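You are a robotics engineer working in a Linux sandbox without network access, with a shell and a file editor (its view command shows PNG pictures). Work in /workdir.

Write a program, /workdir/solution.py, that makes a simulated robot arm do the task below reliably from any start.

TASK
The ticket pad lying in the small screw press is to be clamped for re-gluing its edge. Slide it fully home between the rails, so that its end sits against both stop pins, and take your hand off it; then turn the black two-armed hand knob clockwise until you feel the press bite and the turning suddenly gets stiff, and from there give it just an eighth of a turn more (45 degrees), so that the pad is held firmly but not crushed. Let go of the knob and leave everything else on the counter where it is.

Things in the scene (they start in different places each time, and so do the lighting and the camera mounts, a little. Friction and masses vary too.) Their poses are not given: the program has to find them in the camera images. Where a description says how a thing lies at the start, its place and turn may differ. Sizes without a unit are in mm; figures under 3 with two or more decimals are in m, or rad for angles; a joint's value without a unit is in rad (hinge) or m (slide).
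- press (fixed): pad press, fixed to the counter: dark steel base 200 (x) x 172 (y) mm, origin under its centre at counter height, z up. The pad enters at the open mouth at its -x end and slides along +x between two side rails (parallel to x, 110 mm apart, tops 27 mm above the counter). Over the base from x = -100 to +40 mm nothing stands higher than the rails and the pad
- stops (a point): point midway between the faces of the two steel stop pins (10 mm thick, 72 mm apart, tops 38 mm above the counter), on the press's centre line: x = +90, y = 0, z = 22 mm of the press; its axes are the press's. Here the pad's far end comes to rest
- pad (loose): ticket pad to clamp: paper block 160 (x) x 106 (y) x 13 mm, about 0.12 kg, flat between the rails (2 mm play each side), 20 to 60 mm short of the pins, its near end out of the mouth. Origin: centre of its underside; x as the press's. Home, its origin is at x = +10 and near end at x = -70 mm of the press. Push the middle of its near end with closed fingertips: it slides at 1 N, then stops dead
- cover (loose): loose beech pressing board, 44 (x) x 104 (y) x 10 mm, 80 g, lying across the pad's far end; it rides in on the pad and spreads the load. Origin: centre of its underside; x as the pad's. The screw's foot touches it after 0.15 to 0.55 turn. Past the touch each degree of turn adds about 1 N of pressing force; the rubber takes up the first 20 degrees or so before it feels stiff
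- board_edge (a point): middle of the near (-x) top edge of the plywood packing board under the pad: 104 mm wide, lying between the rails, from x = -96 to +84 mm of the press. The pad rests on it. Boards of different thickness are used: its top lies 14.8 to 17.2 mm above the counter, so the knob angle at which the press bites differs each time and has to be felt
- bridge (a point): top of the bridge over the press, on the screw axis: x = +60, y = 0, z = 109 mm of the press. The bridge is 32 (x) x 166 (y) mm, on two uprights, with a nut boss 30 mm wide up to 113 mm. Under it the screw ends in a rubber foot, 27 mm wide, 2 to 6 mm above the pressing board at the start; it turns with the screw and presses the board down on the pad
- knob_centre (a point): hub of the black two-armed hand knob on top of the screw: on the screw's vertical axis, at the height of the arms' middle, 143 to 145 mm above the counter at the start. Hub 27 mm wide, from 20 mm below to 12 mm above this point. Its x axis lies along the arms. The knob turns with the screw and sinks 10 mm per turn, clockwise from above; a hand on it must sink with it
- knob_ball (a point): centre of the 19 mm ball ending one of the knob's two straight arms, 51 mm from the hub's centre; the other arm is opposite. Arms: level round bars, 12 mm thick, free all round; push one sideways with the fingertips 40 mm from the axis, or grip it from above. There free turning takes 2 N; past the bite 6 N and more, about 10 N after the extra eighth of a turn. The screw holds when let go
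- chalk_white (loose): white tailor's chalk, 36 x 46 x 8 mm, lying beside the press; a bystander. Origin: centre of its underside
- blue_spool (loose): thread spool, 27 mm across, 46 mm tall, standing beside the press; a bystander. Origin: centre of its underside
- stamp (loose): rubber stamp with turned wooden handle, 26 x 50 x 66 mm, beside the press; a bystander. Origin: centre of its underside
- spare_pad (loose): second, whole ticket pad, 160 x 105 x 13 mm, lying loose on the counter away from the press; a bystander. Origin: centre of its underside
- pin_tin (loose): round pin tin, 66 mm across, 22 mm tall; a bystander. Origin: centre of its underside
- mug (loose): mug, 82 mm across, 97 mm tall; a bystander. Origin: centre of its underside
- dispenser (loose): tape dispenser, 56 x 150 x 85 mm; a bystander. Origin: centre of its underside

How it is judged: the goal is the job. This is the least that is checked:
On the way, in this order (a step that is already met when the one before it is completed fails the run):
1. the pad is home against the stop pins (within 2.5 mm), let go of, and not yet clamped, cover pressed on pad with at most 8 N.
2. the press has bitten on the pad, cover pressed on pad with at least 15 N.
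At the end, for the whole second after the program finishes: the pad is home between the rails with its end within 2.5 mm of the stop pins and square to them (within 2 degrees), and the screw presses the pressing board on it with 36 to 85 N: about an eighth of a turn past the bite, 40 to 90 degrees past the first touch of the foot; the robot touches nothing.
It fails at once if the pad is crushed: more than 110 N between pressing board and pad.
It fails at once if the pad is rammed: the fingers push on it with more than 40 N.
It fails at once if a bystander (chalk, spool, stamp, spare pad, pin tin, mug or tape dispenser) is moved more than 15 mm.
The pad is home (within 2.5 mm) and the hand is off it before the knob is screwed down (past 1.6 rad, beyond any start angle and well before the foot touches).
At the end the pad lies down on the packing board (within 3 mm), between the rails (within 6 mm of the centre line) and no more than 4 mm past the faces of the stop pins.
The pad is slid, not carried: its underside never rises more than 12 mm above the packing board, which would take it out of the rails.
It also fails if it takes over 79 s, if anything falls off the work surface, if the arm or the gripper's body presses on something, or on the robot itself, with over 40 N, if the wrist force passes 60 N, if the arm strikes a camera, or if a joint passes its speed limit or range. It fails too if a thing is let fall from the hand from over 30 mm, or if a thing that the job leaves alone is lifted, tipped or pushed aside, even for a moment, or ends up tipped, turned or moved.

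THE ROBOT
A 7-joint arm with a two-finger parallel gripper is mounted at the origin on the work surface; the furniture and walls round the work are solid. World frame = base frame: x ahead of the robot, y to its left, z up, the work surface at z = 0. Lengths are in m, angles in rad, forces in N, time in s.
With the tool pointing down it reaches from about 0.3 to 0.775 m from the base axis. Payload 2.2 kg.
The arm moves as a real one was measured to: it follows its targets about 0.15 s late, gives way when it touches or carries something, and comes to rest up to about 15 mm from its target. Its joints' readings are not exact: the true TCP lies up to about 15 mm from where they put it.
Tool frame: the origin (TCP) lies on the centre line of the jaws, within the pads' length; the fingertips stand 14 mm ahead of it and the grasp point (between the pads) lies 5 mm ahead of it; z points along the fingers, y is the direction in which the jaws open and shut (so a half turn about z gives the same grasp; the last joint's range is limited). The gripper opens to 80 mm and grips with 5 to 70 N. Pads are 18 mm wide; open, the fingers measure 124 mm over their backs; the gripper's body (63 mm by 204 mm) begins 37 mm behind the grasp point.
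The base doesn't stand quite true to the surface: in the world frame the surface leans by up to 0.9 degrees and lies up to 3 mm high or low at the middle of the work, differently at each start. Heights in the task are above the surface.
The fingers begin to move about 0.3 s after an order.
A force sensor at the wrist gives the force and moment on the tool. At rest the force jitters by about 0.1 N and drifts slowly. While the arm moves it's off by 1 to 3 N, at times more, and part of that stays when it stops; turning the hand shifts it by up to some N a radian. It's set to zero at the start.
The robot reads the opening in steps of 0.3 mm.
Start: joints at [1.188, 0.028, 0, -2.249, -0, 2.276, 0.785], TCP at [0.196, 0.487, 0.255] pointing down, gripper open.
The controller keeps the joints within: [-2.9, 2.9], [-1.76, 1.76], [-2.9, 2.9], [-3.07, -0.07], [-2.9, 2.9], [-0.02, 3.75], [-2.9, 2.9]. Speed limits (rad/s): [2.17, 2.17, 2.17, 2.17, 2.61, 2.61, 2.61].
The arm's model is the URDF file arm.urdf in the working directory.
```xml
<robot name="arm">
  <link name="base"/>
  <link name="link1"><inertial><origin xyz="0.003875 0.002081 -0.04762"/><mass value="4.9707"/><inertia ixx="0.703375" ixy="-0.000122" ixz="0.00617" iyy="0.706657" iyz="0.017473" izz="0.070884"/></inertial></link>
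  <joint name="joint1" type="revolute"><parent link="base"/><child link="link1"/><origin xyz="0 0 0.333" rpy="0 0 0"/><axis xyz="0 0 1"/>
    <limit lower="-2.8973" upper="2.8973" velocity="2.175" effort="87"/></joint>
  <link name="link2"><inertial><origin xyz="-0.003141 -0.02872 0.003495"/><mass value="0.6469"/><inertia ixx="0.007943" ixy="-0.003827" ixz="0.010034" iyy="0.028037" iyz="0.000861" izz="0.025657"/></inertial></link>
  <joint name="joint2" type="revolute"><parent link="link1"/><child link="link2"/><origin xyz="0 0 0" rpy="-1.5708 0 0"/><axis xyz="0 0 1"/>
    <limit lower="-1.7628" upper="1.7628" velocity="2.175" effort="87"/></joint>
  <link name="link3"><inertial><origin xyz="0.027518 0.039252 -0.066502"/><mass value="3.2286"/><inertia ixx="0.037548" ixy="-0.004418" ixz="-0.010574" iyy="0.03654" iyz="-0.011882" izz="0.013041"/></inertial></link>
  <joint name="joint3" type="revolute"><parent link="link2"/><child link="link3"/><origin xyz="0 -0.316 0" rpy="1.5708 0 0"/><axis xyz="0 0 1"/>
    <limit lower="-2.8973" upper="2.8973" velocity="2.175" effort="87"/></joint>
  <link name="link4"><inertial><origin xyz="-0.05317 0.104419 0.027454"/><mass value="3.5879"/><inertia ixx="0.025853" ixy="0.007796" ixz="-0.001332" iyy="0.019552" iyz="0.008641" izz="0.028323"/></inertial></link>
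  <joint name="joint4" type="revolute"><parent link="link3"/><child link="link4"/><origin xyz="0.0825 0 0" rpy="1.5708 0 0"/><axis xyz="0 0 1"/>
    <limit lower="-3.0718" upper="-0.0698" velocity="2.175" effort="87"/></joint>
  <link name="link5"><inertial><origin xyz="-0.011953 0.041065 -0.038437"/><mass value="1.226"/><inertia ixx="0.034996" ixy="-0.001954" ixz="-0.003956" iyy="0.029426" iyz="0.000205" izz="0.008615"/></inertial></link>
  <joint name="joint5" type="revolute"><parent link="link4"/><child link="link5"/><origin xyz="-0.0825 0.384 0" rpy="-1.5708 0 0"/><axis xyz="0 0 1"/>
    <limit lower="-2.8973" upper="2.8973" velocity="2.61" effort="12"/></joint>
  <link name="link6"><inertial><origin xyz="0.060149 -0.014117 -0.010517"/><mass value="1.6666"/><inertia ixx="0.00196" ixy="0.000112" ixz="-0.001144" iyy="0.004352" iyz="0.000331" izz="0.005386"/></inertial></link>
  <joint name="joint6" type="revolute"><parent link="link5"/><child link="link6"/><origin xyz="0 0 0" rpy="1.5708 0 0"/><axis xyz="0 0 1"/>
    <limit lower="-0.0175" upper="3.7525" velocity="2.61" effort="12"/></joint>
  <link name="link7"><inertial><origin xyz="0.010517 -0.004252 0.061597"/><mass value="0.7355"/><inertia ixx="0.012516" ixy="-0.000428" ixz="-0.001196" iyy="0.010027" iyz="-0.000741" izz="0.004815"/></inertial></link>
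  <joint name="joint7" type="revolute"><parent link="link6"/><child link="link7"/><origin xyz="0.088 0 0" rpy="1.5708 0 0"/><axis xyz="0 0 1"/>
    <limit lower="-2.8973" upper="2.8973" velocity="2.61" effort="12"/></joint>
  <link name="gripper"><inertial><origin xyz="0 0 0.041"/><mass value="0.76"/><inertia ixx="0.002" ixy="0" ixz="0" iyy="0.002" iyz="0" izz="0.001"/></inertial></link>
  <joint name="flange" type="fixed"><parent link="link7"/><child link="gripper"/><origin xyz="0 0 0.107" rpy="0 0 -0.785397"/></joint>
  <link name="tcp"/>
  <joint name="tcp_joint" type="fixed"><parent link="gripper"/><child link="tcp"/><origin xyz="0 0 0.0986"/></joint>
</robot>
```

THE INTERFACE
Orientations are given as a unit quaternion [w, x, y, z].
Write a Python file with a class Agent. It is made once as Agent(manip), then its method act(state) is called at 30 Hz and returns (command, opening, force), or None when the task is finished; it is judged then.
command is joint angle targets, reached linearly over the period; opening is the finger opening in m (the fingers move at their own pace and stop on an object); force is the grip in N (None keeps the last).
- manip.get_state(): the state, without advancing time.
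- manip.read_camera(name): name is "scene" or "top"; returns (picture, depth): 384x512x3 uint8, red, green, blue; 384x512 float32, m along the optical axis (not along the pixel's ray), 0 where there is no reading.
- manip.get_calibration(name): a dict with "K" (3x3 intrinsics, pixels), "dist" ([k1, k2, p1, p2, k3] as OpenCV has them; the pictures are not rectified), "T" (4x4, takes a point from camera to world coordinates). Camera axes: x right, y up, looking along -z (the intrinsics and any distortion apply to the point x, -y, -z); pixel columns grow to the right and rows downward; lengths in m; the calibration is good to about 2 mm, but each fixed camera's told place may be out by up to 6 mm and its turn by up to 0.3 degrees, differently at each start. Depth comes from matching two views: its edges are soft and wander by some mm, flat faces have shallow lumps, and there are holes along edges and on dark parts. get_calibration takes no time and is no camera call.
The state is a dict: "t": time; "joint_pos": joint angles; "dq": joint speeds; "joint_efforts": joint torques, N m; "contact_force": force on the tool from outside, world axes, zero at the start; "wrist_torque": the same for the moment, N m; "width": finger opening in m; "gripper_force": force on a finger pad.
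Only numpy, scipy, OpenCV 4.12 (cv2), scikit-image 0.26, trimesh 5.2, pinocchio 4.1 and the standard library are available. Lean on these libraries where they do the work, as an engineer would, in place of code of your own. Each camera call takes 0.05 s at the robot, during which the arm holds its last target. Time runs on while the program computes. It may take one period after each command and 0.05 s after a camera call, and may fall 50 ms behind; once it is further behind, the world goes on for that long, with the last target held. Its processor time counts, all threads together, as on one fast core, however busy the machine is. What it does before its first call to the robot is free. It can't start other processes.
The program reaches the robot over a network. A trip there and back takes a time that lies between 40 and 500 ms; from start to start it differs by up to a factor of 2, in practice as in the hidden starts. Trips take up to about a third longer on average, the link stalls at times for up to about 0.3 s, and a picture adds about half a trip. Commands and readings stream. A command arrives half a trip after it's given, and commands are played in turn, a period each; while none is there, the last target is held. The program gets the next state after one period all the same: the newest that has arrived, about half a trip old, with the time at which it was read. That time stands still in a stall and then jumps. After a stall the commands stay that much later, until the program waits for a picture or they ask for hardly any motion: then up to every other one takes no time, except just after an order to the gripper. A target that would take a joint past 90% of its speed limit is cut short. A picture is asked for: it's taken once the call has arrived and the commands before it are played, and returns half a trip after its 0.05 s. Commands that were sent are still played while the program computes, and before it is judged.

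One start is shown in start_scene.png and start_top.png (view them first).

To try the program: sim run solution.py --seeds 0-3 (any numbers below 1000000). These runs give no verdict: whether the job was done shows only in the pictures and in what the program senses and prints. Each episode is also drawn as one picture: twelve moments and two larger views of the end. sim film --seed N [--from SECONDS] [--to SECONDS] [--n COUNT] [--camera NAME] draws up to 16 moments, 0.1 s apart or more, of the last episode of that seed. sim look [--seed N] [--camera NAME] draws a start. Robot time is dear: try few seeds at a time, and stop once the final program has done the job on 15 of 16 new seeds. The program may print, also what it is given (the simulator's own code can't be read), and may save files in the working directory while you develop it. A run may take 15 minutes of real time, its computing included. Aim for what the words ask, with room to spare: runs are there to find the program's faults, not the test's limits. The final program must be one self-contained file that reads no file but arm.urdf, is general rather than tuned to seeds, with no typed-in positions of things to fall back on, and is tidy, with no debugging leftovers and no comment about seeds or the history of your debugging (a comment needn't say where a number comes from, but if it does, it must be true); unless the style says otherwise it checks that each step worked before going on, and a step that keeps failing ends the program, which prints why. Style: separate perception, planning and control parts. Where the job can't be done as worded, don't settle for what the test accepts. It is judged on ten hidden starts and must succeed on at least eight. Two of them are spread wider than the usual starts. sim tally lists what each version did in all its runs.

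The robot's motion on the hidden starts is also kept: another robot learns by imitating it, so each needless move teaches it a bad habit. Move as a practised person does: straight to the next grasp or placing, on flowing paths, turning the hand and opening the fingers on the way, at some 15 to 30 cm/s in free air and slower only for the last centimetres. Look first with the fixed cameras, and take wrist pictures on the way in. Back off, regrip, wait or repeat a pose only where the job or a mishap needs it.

View /workdir/start_scene.png

View /workdir/start_top.png

```bash
cd /workdir; ls -la; sim --help; sim run --help; sim look --help; sim film --help; nproc; python -V
```

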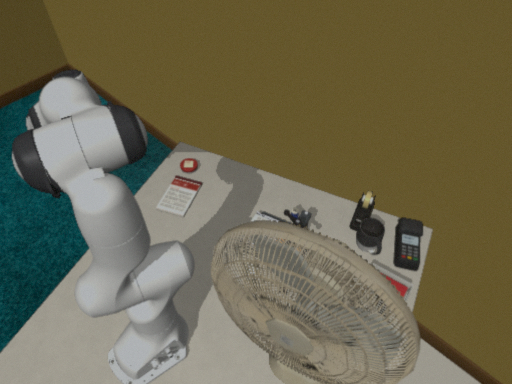

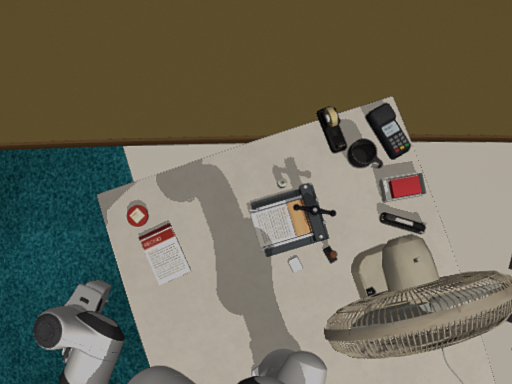

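```text
total 580
drwxr-xr-x  3 agent agent   4096 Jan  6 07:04 .
drwxr-xr-x 23 root  root    4096 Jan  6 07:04 ..
-rw-r--r--  1 agent agent   3571 Jan  1  1970 arm.urdf
drwxr-xr-x  2 agent agent   4096 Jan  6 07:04 pics
-rw-r--r--  1 agent agent 306782 Jan  1  1970 start_scene.png
-rw-r--r--  1 agent agent 266773 Jan  1  1970 start_top.png
usage: sim [-h] {run,look,film,tally} ...

positional arguments:
  {run,look,film,tally}

options:
  -h, --help            show this help message and exit
usage: sim run [-h] [--seeds SEEDS] [--film] program

positional arguments:
  program

options:
  -h, --help     show this help message and exit
  --seeds SEEDS
  --film
usage: sim look [-h] [--seed SEED] [--camera CAMERA]

options:
  -h, --help       show this help message and exit
  --seed SEED
  --camera CAMERA
usage: sim film [-h] [--seed SEED] [--from START] [--to STOP] [--n N]
                [--camera CAMERA]

options:
  -h, --help       show this help message and exit
  --seed SEED
  --from START
  --to STOP
  --n N
  --camera CAMERA
4
Python 3.13.15
```

```bash
cd /workdir; for s in 0 1 2 3 4 5; do sim look --seed $s --camera top; sim look --seed $s --camera scene; done; sim look --seed 0; ls pics; sim tally
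```

```text
picture: /workdir/pics/look_1.png
picture: /workdir/pics/look_2.png
picture: /workdir/pics/look_3.png
picture: /workdir/pics/look_4.png
picture: /workdir/pics/look_5.png
picture: /workdir/pics/look_6.png
picture: /workdir/pics/look_7.png
picture: /workdir/pics/look_8.png
picture: /workdir/pics/look_9.png
picture: /workdir/pics/look_10.png
picture: /workdir/pics/look_11.png
picture: /workdir/pics/look_12.png
picture: /workdir/pics/look_13.png
look_1.png
look_10.png
look_11.png
look_12.png
look_13.png
look_2.png
look_3.png
look_4.png
look_5.png
look_6.png
look_7.png
look_8.png
look_9.png
no runs yet
```

```bash
cd /workdir; python -c "
import cv2,numpy as np
I=[cv2.imread(f'pics/look_{i}.png') for i in range(1,13)]
print(I[0].shape, cv2.imread('pics/look_13.png').shape)
cv2.imwrite('m.png',np.vstack([np.hstack(I[i:i+4]) for i in (0,4,8)]))"
```

View /workdir/m.png

```text
(384, 512, 3) (384, 512, 3)
```

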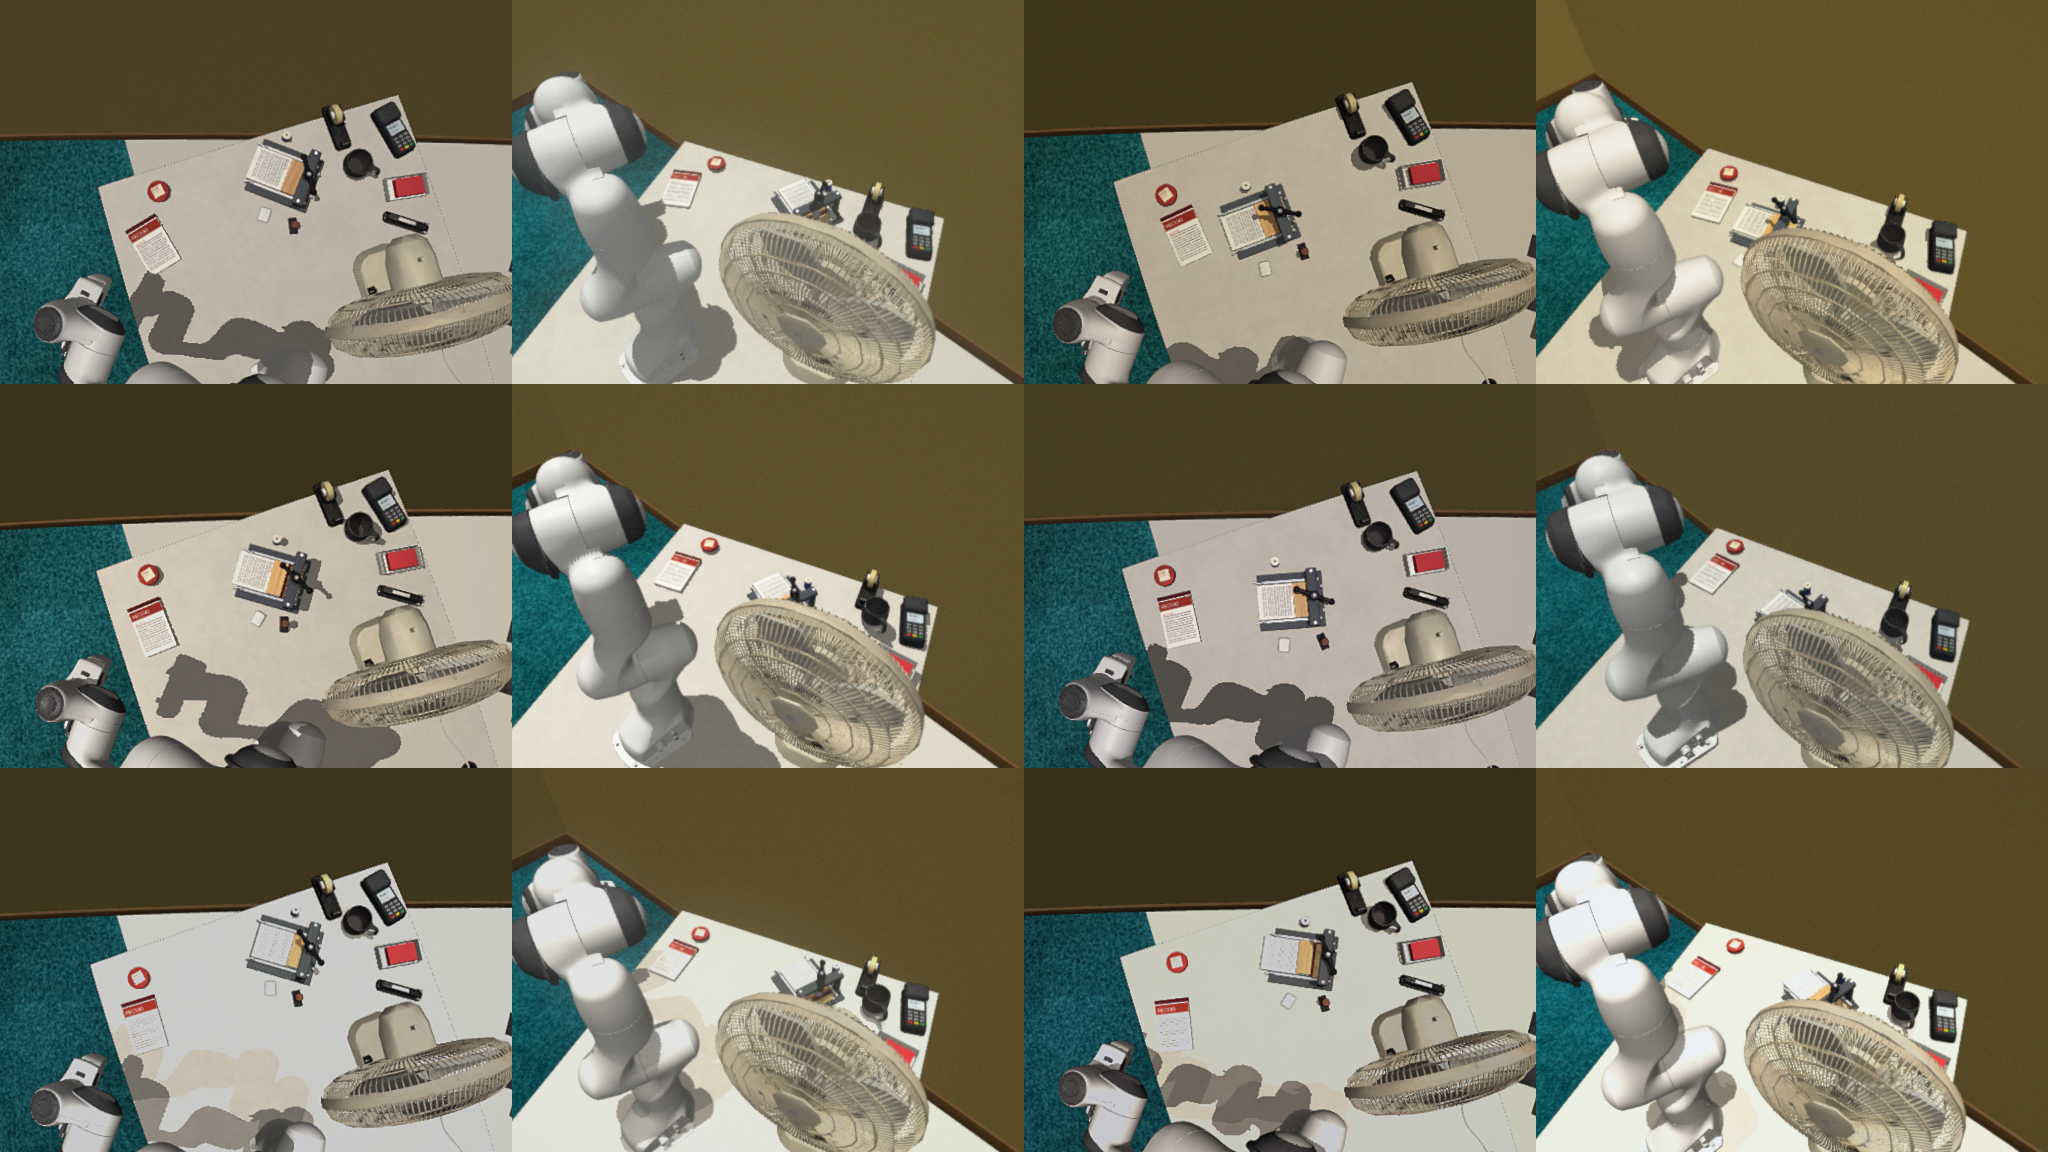

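```bash
cd /workdir; mkdir -p data dev; cat > dev/grab.py <<'E'
import numpy as np, pickle, glob, time
class Agent:
    def __init__(s, m):
        s.m=m
    def act(s, st):
        d={'st':st}
        for n in ('top','scene'):
            d[n]=[s.m.read_camera(n) for _ in range(3 if n=='top' else 1)]
            d[n+'_cal']=s.m.get_calibration(n)
        k=len(glob.glob('/workdir/data/g*.pkl'))
        f=f'/workdir/data/g{time.time_ns()}.pkl'
        pickle.dump(d,open(f,'wb'))
        print(f, st, d['top_cal'], d['scene_cal'], s.m.get_state()['t'])
        return None
E
sim run dev/grab.py --seeds 0-9; ls data; sim tally
```

```text
seed 0: ran (1.81 s)
  peaks (forces smoothed over 0.04 s; joint_speed as a share of its limit): {'wrist_N': 0.07, 'joint_speed': 0.0}
  printed:
    /workdir/data/g1799219099887869219.pkl {'t': 0.0, 'joint_pos': array([ 1.18789331e+00,  3.12301761e-02,  1.13122623e-04, -2.24828746e+00,
           -4.14399909e-06,  2.27637840e+00,  7.85412456e-01]), 'dq': array([-3.02473882e-03, -1.04011687e-03, -2.57961224e-03,  4.84235017e-05,
            1.48250845e-03,  4.29507726e-03,  5.80181922e-04]), 'joint_efforts': array([ -0.11558776, -30.21926266,  -0.04927367,  21.20847856,
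             0.46848917,   2.37571904,  -0.08842448]), 'contact_force': array([0., 0., 0.]), 'wrist_torque': array([-0.00170309, -0.00110162, -0.00256172]), 'gripper_force': 0.0, 'width': 0.08063999999999999} {'K': array([[466.82120272,   0.        , 249.89623884],
           [  0.        , 466.82120272, 193.78432825],
           [  0.        ,   0.        ,   1.        ]]), 'dist': array([-0.17767314,  0.        ,  0.        ,  0.        ,  0.        ]), 'T': array([[ 0.00263583,  0.99061751, -0.13663822,  0.33577215],
           [-0.9999768 ,  0.00175284, -0.00658217,  0.08918422],
           [-0.00628091,  0.1366524 ,  0.99059915,  1.41409924],
           [ 0.        ,  0.        ,  0.        ,  1.        ]])} {'K': array([[417.09603681,   0.        , 258.36691204],
           [  0.        , 417.09603681, 195.75664697],
           [  0.        ,   0.        ,   1.        ]]), 'dist': array([0.01797409, 0.        , 0.        , 0.        , 0.        ]), 'T': array([[ 0.65405899,  0.59552534, -0.46642942, -0.13679914],
           [-0.75587732,  0.49068228, -0.4334517 , -0.51085749],
           [-0.02926282,  0.6360664 ,  0.77107926,  1.14105086],
           [ 0.        ,  0.        ,  0.        ,  1.        ]])} 0.4833
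seed 1: ran (1.91 s)
  peaks (forces smoothed over 0.04 s; joint_speed as a share of its limit): {'wrist_N': 0.06, 'joint_speed': 0.0}
  printed:
    /workdir/data/g1799219099650964064.pkl {'t': 0.0, 'joint_pos': array([ 1.18792537e+00,  3.12552891e-02,  1.05239788e-04, -2.24829088e+00,
           -1.89379644e-06,  2.27640170e+00,  7.85396569e-01]), 'dq': array([-0.00265759, -0.00101512,  0.00320148,  0.00205649,  0.00143033,
            0.00252486,  0.00158162]), 'joint_efforts': array([ -0.36646137, -29.91738685,  -0.28372517,  21.36968254,
             0.49246432,   2.40683716,  -0.08861188]), 'contact_force': array([0., 0., 0.]), 'wrist_torque': array([ 0.00252793, -0.00578379,  0.00171119]), 'gripper_force': 0.0, 'width': 0.08063999999999999} {'K': array([[466.82120272,   0.        , 249.89623884],
           [  0.        , 466.82120272, 193.78432825],
           [  0.        ,   0.        ,   1.        ]]), 'dist': array([-0.17767314,  0.        ,  0.        ,  0.        ,  0.        ]), 'T': array([[-0.01913642,  0.99479042, -0.10012901,  0.35266541],
           [-0.99980139, -0.01848245,  0.00745487,  0.09145567],
           [ 0.0055654 ,  0.10025178,  0.99494653,  1.40865728],
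           [ 0.        ,  0.        ,  0.        ,  1.        ]])} {'K': array([[417.09603681,   0.        , 258.36691204],
           [  0.        , 417.09603681, 195.75664697],
           [  0.        ,   0.        ,   1.        ]]), 'dist': array([0.01797409, 0.        , 0.        , 0.        , 0.        ]), 'T': array([[ 0.66402041,  0.58342216, -0.46764887, -0.1066419 ],
           [-0.74763586,  0.50899589, -0.42657216, -0.48198204],
           [-0.0108403 ,  0.63288369,  0.77417099,  1.15380884],
           [ 0.        ,  0.        ,  0.        ,  1.        ]])} 0.5667
seed 2: ran (1.89 s)
  peaks (forces smoothed over 0.04 s; joint_speed as a share of its limit): {'wrist_N': 0.06, 'joint_speed': 0.0}
  printed:
    /workdir/data/g1799219099870035460.pkl {'t': 0.0, 'joint_pos': array([ 1.18791246e+00,  3.12334481e-02,  1.06632276e-04, -2.24828933e+00,
           -1.06130052e-05,  2.27640570e+00,  7.85402073e-01]), 'dq': array([ 0.00188336,  0.00112292,  0.00193939, -0.00175746,  0.00175022,
            0.00094783,  0.00035833]), 'joint_efforts': array([-5.58442783e-02, -3.02818562e+01, -9.97428372e-03,  2.11755831e+01,
            4.71676111e-01,  2.37136258e+00, -1.08120470e-01]), 'contact_force': array([0., 0., 0.]), 'wrist_torque': array([ 0.00063665,  0.00332145, -0.00180899]), 'gripper_force': 0.0, 'width': 0.08063999999999999} {'K': array([[466.82120272,   0.        , 249.89623884],
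           [  0.        , 466.82120272, 193.78432825],
           [  0.        ,   0.        ,   1.        ]]), 'dist': array([-0.17767314,  0.        ,  0.        ,  0.        ,  0.        ]), 'T': array([[-0.02918808,  0.99031826, -0.13571223,  0.31766529],
           [-0.99942627, -0.03124718, -0.01306673,  0.0678392 ],
           [-0.01718085,  0.13525298,  0.99066213,  1.43450155],
           [ 0.        ,  0.        ,  0.        ,  1.        ]])} {'K': array([[417.09603681,   0.        , 258.36691204],
           [  0.        , 417.09603681, 195.75664697],
           [  0.        ,   0.        ,   1.        ]]), 'dist': array([0.01797409, 0.        , 0.        , 0.        , 0.        ]), 'T': array([[ 0.66865844,  0.57323857, -0.47359627, -0.1447933 ],
           [-0.74355364,  0.51129122, -0.43093998, -0.51355322],
           [-0.0048858 ,  0.64029589,  0.76811282,  1.14326081],
           [ 0.        ,  0.        ,  0.        ,  1.        ]])} 0.5667
seed 3: ran (1.95 s)
  peaks (forces smoothed over 0.04 s; joint_speed as a share of its limit): {'wrist_N': 0.04, 'joint_speed': 0.0}
  printed:
    /workdir/data/g1799219100055562019.pkl {'t': 0.0, 'joint_pos': array([ 1.18790463e+00,  3.12344673e-02,  9.88268880e-05, -2.24828998e+00,
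            8.24454873e-06,  2.27639503e+00,  7.85404691e-01]), 'dq': array([ 2.81672942e-04,  2.11105414e-03, -4.75583339e-04, -1.42939514e-03,
            3.35981744e-05, -1.54241820e-03,  1.03362715e-04]), 'joint_efforts': array([  0.36329624, -30.24951605,   0.38694885,  21.16986697,
             0.46768695,   2.3831685 ,  -0.08503115]), 'contact_force': array([0., 0., 0.]), 'wrist_torque': array([-0.00168245, -0.00233891, -0.0035766 ]), 'gripper_force': 0.0, 'width': 0.08063999999999999} {'K': array([[466.82120272,   0.        , 249.89623884],
           [  0.        , 466.82120272, 193.78432825],
           [  0.        ,   0.        ,   1.        ]]), 'dist': array([-0.17767314,  0.        ,  0.        ,  0.        ,  0.        ]), 'T': array([[-0.01233808,  0.99081699, -0.13464568,  0.31543784],
           [-0.99988669, -0.01338658, -0.00688452,  0.07618124],
           [-0.00862375,  0.13454548,  0.99086989,  1.42553733],
           [ 0.        ,  0.        ,  0.        ,  1.        ]])} {'K': array([[417.09603681,   0.        , 258.36691204],
           [  0.        , 417.09603681, 195.75664697],
           [  0.        ,   0.        ,   1.        ]]), 'dist': array([0.01797409, 0.        , 0.        , 0.        , 0.        ]), 'T': array([[ 0.69525163,  0.53598922, -0.47889532, -0.14931137],
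           [-0.7183141 ,  0.54176135, -0.43648538, -0.49489565],
           [ 0.02549551,  0.64746443,  0.76166908,  1.14150692],
           [ 0.        ,  0.        ,  0.        ,  1.        ]])} 0.6167
seed 4: ran (1.92 s)
  peaks (forces smoothed over 0.04 s; joint_speed as a share of its limit): {'wrist_N': 0.06, 'joint_speed': 0.0}
  printed:
    /workdir/data/g1799219104509387804.pkl {'t': 0.0, 'joint_pos': array([ 1.18791313e+00,  3.12557233e-02,  1.04589416e-04, -2.24827851e+00,
           -4.45183360e-07,  2.27639681e+00,  7.85387157e-01]), 'dq': array([-8.73575461e-04, -1.01452638e-03, -1.38432742e-03,  6.47794989e-04,
            1.20724509e-03, -4.71196752e-04, -4.62818475e-05]), 'joint_efforts': array([ -0.2397062 , -29.94269348,  -0.18949064,  21.35565247,
             0.47141079,   2.42559435,  -0.11284366]), 'contact_force': array([0., 0., 0.]), 'wrist_torque': array([ 0.00664323, -0.00477145,  0.00713407]), 'gripper_force': 0.0, 'width': 0.08063999999999999} {'K': array([[466.82120272,   0.        , 249.89623884],
           [  0.        , 466.82120272, 193.78432825],
           [  0.        ,   0.        ,   1.        ]]), 'dist': array([-0.17767314,  0.        ,  0.        ,  0.        ,  0.        ]), 'T': array([[-0.03266188,  0.99097059, -0.13004038,  0.34975274],
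           [-0.99943926, -0.03142343,  0.01156467,  0.09222463],
           [ 0.00737394,  0.13034519,  0.99144125,  1.40777783],
           [ 0.        ,  0.        ,  0.        ,  1.        ]])} {'K': array([[417.09603681,   0.        , 258.36691204],
           [  0.        , 417.09603681, 195.75664697],
           [  0.        ,   0.        ,   1.        ]]), 'dist': array([0.01797409, 0.        , 0.        , 0.        , 0.        ]), 'T': array([[ 0.66269047,  0.59179314, -0.45893596, -0.11537953],
           [-0.7488918 ,  0.52239956, -0.40774965, -0.47602213],
           [-0.0015555 ,  0.61390519,  0.78937824,  1.17741733],
           [ 0.        ,  0.        ,  0.        ,  1.        ]])} 0.5833
seed 5: ran (2.03 s)
  peaks (forces smoothed over 0.04 s; joint_speed as a share of its limit): {'wrist_N': 0.07, 'joint_speed': 0.0}
  printed:
    /workdir/data/g1799219105088889329.pkl {'t': 0.0, 'joint_pos': array([ 1.18790525e+00,  3.12232008e-02,  1.02341801e-04, -2.24830289e+00,
            1.68685771e-06,  2.27638386e+00,  7.85384760e-01]), 'dq': array([-0.00149178, -0.00218948,  0.00078396,  0.00013034,  0.00108552,
           -0.00384705, -0.00163375]), 'joint_efforts': array([ -0.14735002, -30.32646765,  -0.09264536,  21.13662754,
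             0.46012415,   2.36470146,  -0.08081097]), 'contact_force': array([0., 0., 0.]), 'wrist_torque': array([-0.00056143,  0.00150277,  0.00240896]), 'gripper_force': 0.0, 'width': 0.08063999999999999} {'K': array([[466.82120272,   0.        , 249.89623884],
           [  0.        , 466.82120272, 193.78432825],
           [  0.        ,   0.        ,   1.        ]]), 'dist': array([-0.17767314,  0.        ,  0.        ,  0.        ,  0.        ]), 'T': array([[-0.01974252,  0.98935639, -0.14416716,  0.31219136],
           [-0.99973823, -0.02120251, -0.00859759,  0.07022036],
           [-0.01156279,  0.14395969,  0.989516  ,  1.43254727],
           [ 0.        ,  0.        ,  0.        ,  1.        ]])} {'K': array([[417.09603681,   0.        , 258.36691204],
           [  0.        , 417.09603681, 195.75664697],
           [  0.        ,   0.        ,   1.        ]]), 'dist': array([0.01797409, 0.        , 0.        , 0.        , 0.        ]), 'T': array([[ 0.64804749,  0.58380684, -0.48908488, -0.12987987],
           [-0.76136716,  0.48073519, -0.43498703, -0.48834974],
           [-0.01882809,  0.65426542,  0.75603059,  1.13642424],
           [ 0.        ,  0.        ,  0.        ,  1.        ]])} 0.7083
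seed 6: ran (1.94 s)
  peaks (forces smoothed over 0.04 s; joint_speed as a share of its limit): {'wrist_N': 0.05, 'joint_speed': 0.0}
  printed:
    /workdir/data/g1799219105954234708.pkl {'t': 0.0, 'joint_pos': array([ 1.18791509e+00,  3.12407391e-02,  1.05094298e-04, -2.24828899e+00,
           -1.30440385e-05,  2.27640618e+00,  7.85398759e-01]), 'dq': array([ 9.90601546e-05, -2.30559397e-03, -1.11187340e-03,  6.99771728e-04,
            2.63056590e-04, -8.54169378e-04,  4.35642534e-04]), 'joint_efforts': array([ -0.33232908, -30.00170755,  -0.27769446,  21.31020621,
             0.45933713,   2.4034366 ,  -0.10128884]), 'contact_force': array([0., 0., 0.]), 'wrist_torque': array([0.00292265, 0.00106358, 0.00135554]), 'gripper_force': 0.0, 'width': 0.08063999999999999} {'K': array([[466.82120272,   0.        , 249.89623884],
           [  0.        , 466.82120272, 193.78432825],
           [  0.        ,   0.        ,   1.        ]]), 'dist': array([-0.17767314,  0.        ,  0.        ,  0.        ,  0.        ]), 'T': array([[ 0.02370855,  0.99258547, -0.11921408,  0.33492966],
           [-0.99970869,  0.02299988, -0.00731708,  0.0662193 ],
           [-0.00452092,  0.11935283,  0.99284161,  1.43857233],
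           [ 0.        ,  0.        ,  0.        ,  1.        ]])} {'K': array([[417.09603681,   0.        , 258.36691204],
           [  0.        , 417.09603681, 195.75664697],
           [  0.        ,   0.        ,   1.        ]]), 'dist': array([0.01797409, 0.        , 0.        , 0.        , 0.        ]), 'T': array([[ 0.65284965,  0.59930764, -0.46326848, -0.10683068],
           [-0.75718353,  0.49898867, -0.42152509, -0.47649735],
           [-0.02145748,  0.62597177,  0.77955046,  1.17602262],
           [ 0.        ,  0.        ,  0.        ,  1.        ]])} 0.6083
seed 7: ran (1.92 s)
  peaks (forces smoothed over 0.04 s; joint_speed as a share of its limit): {'wrist_N': 0.05, 'joint_speed': 0.0}
  printed:
    /workdir/data/g1799219106609317379.pkl {'t': 0.0, 'joint_pos': array([ 1.18789574e+00,  3.12298720e-02,  1.00171599e-04, -2.24830659e+00,
           -1.03700286e-07,  2.27638532e+00,  7.85398229e-01]), 'dq': array([ 0.00010533, -0.00017498,  0.00232348, -0.001836  ,  0.00102676,
            0.00095815, -0.00115616]), 'joint_efforts': array([  0.08597213, -30.36415365,   0.07919504,  21.15996815,
             0.459173  ,   2.34427811,  -0.08695124]), 'contact_force': array([0., 0., 0.]), 'wrist_torque': array([-0.0035676 ,  0.00238917,  0.00647241]), 'gripper_force': 0.0, 'width': 0.08063999999999999} {'K': array([[466.82120272,   0.        , 249.89623884],
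           [  0.        , 466.82120272, 193.78432825],
           [  0.        ,   0.        ,   1.        ]]), 'dist': array([-0.17767314,  0.        ,  0.        ,  0.        ,  0.        ]), 'T': array([[-0.01582215,  0.99182566, -0.12661564,  0.32663446],
           [-0.99978709, -0.01401594,  0.01514355,  0.08212695],
           [ 0.01324513,  0.12682829,  0.99183625,  1.40379519],
           [ 0.        ,  0.        ,  0.        ,  1.        ]])} {'K': array([[417.09603681,   0.        , 258.36691204],
           [  0.        , 417.09603681, 195.75664697],
           [  0.        ,   0.        ,   1.        ]]), 'dist': array([0.01797409, 0.        , 0.        , 0.        , 0.        ]), 'T': array([[ 0.63810153,  0.58386556, -0.50192374, -0.15900431],
           [-0.76979018,  0.47040546, -0.43144152, -0.50846828],
           [-0.01579617,  0.66167946,  0.74962042,  1.1297359 ],
           [ 0.        ,  0.        ,  0.        ,  1.        ]])} 0.5833
seed 8: ran (1.8 s)
  peaks (forces smoothed over 0.04 s; joint_speed as a share of its limit): {'wrist_N': 0.06, 'joint_speed': 0.0}
  printed:
    /workdir/data/g1799219109369885824.pkl {'t': 0.0, 'joint_pos': array([ 1.18790227e+00,  3.12471730e-02,  8.77057689e-05, -2.24828020e+00,
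            5.04939564e-06,  2.27640884e+00,  7.85406102e-01]), 'dq': array([ 1.10946136e-04,  1.26713420e-04,  8.12296779e-05, -1.81249095e-04,
            5.94482694e-04, -1.88375118e-03, -2.53537323e-03]), 'joint_efforts': array([ -0.12090061, -30.00269339,  -0.10166209,  21.30601097,
             0.48184185,   2.39838039,  -0.10459038]), 'contact_force': array([0., 0., 0.]), 'wrist_torque': array([-0.00073077,  0.00393052, -0.0041802 ]), 'gripper_force': 0.0, 'width': 0.08063999999999999} {'K': array([[466.82120272,   0.        , 249.89623884],
           [  0.        , 466.82120272, 193.78432825],
           [  0.        ,   0.        ,   1.        ]]), 'dist': array([-0.17767314,  0.        ,  0.        ,  0.        ,  0.        ]), 'T': array([[-0.02869574,  0.98929968, -0.1430479 ,  0.31810406],
           [-0.9995179 , -0.02670123,  0.01584351,  0.0969228 ],
           [ 0.01185442,  0.14343358,  0.98958895,  1.42599358],
           [ 0.        ,  0.        ,  0.        ,  1.        ]])} {'K': array([[417.09603681,   0.        , 258.36691204],
           [  0.        , 417.09603681, 195.75664697],
           [  0.        ,   0.        ,   1.        ]]), 'dist': array([0.01797409, 0.        , 0.        , 0.        , 0.        ]), 'T': array([[ 0.65073761,  0.57662875, -0.49400389, -0.145882  ],
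           [-0.75919628,  0.50500443, -0.41059899, -0.48039587],
           [ 0.01271097,  0.64223812,  0.76639978,  1.1671514 ],
           [ 0.        ,  0.        ,  0.        ,  1.        ]])} 0.475
seed 9: ran (1.8 s)
  peaks (forces smoothed over 0.04 s; joint_speed as a share of its limit): {'wrist_N': 0.06, 'joint_speed': 0.0}
  printed:
    /workdir/data/g1799219109760368421.pkl {'t': 0.0, 'joint_pos': array([ 1.18792274e+00,  3.12478070e-02,  1.15182546e-04, -2.24826870e+00,
           -1.33491997e-05,  2.27640326e+00,  7.85401759e-01]), 'dq': array([-0.00091243, -0.00049941,  0.00064497, -0.00151062,  0.00018492,
            0.00034436,  0.00037575]), 'joint_efforts': array([ -0.26355513, -29.87866066,  -0.16717894,  21.38864066,
             0.46813264,   2.39494329,  -0.11487559]), 'contact_force': array([0., 0., 0.]), 'wrist_torque': array([ 0.0013895 ,  0.00410758, -0.00023902]), 'gripper_force': 0.0, 'width': 0.08063999999999999} {'K': array([[466.82120272,   0.        , 249.89623884],
           [  0.        , 466.82120272, 193.78432825],
           [  0.        ,   0.        ,   1.        ]]), 'dist': array([-0.17767314,  0.        ,  0.        ,  0.        ,  0.        ]), 'T': array([[ 0.01006941,  0.99041468, -0.13775836,  0.32382503],
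           [-0.99992655,  0.00904378, -0.00806902,  0.09156771],
           [-0.00674582,  0.13782949,  0.990433  ,  1.43177466],
           [ 0.        ,  0.        ,  0.        ,  1.        ]])} {'K': array([[417.09603681,   0.        , 258.36691204],
           [  0.        , 417.09603681, 195.75664697],
           [  0.        ,   0.        ,   1.        ]]), 'dist': array([0.01797409, 0.        , 0.        , 0.        , 0.        ]), 'T': array([[ 0.64591878,  0.59972148, -0.47235905, -0.12898586],
           [-0.7633771 ,  0.50200941, -0.40649964, -0.46298704],
           [-0.00665788,  0.62315383,  0.78207095,  1.15233757],
           [ 0.        ,  0.        ,  0.        ,  1.        ]])} 0.475
10 run
g1799219099650964064.pkl
g1799219099870035460.pkl
g1799219099887869219.pkl
g1799219100055562019.pkl
g1799219104509387804.pkl
g1799219105088889329.pkl
g1799219105954234708.pkl
g1799219106609317379.pkl
g1799219109369885824.pkl
g1799219109760368421.pkl
version 1, dev/grab.py: 10 runs, on seeds 0-9; peak wrist force 0 N, highest fall 0 mm, largest shift of a thing to be left alone 0 mm
The program as it stands hasn't run.
```

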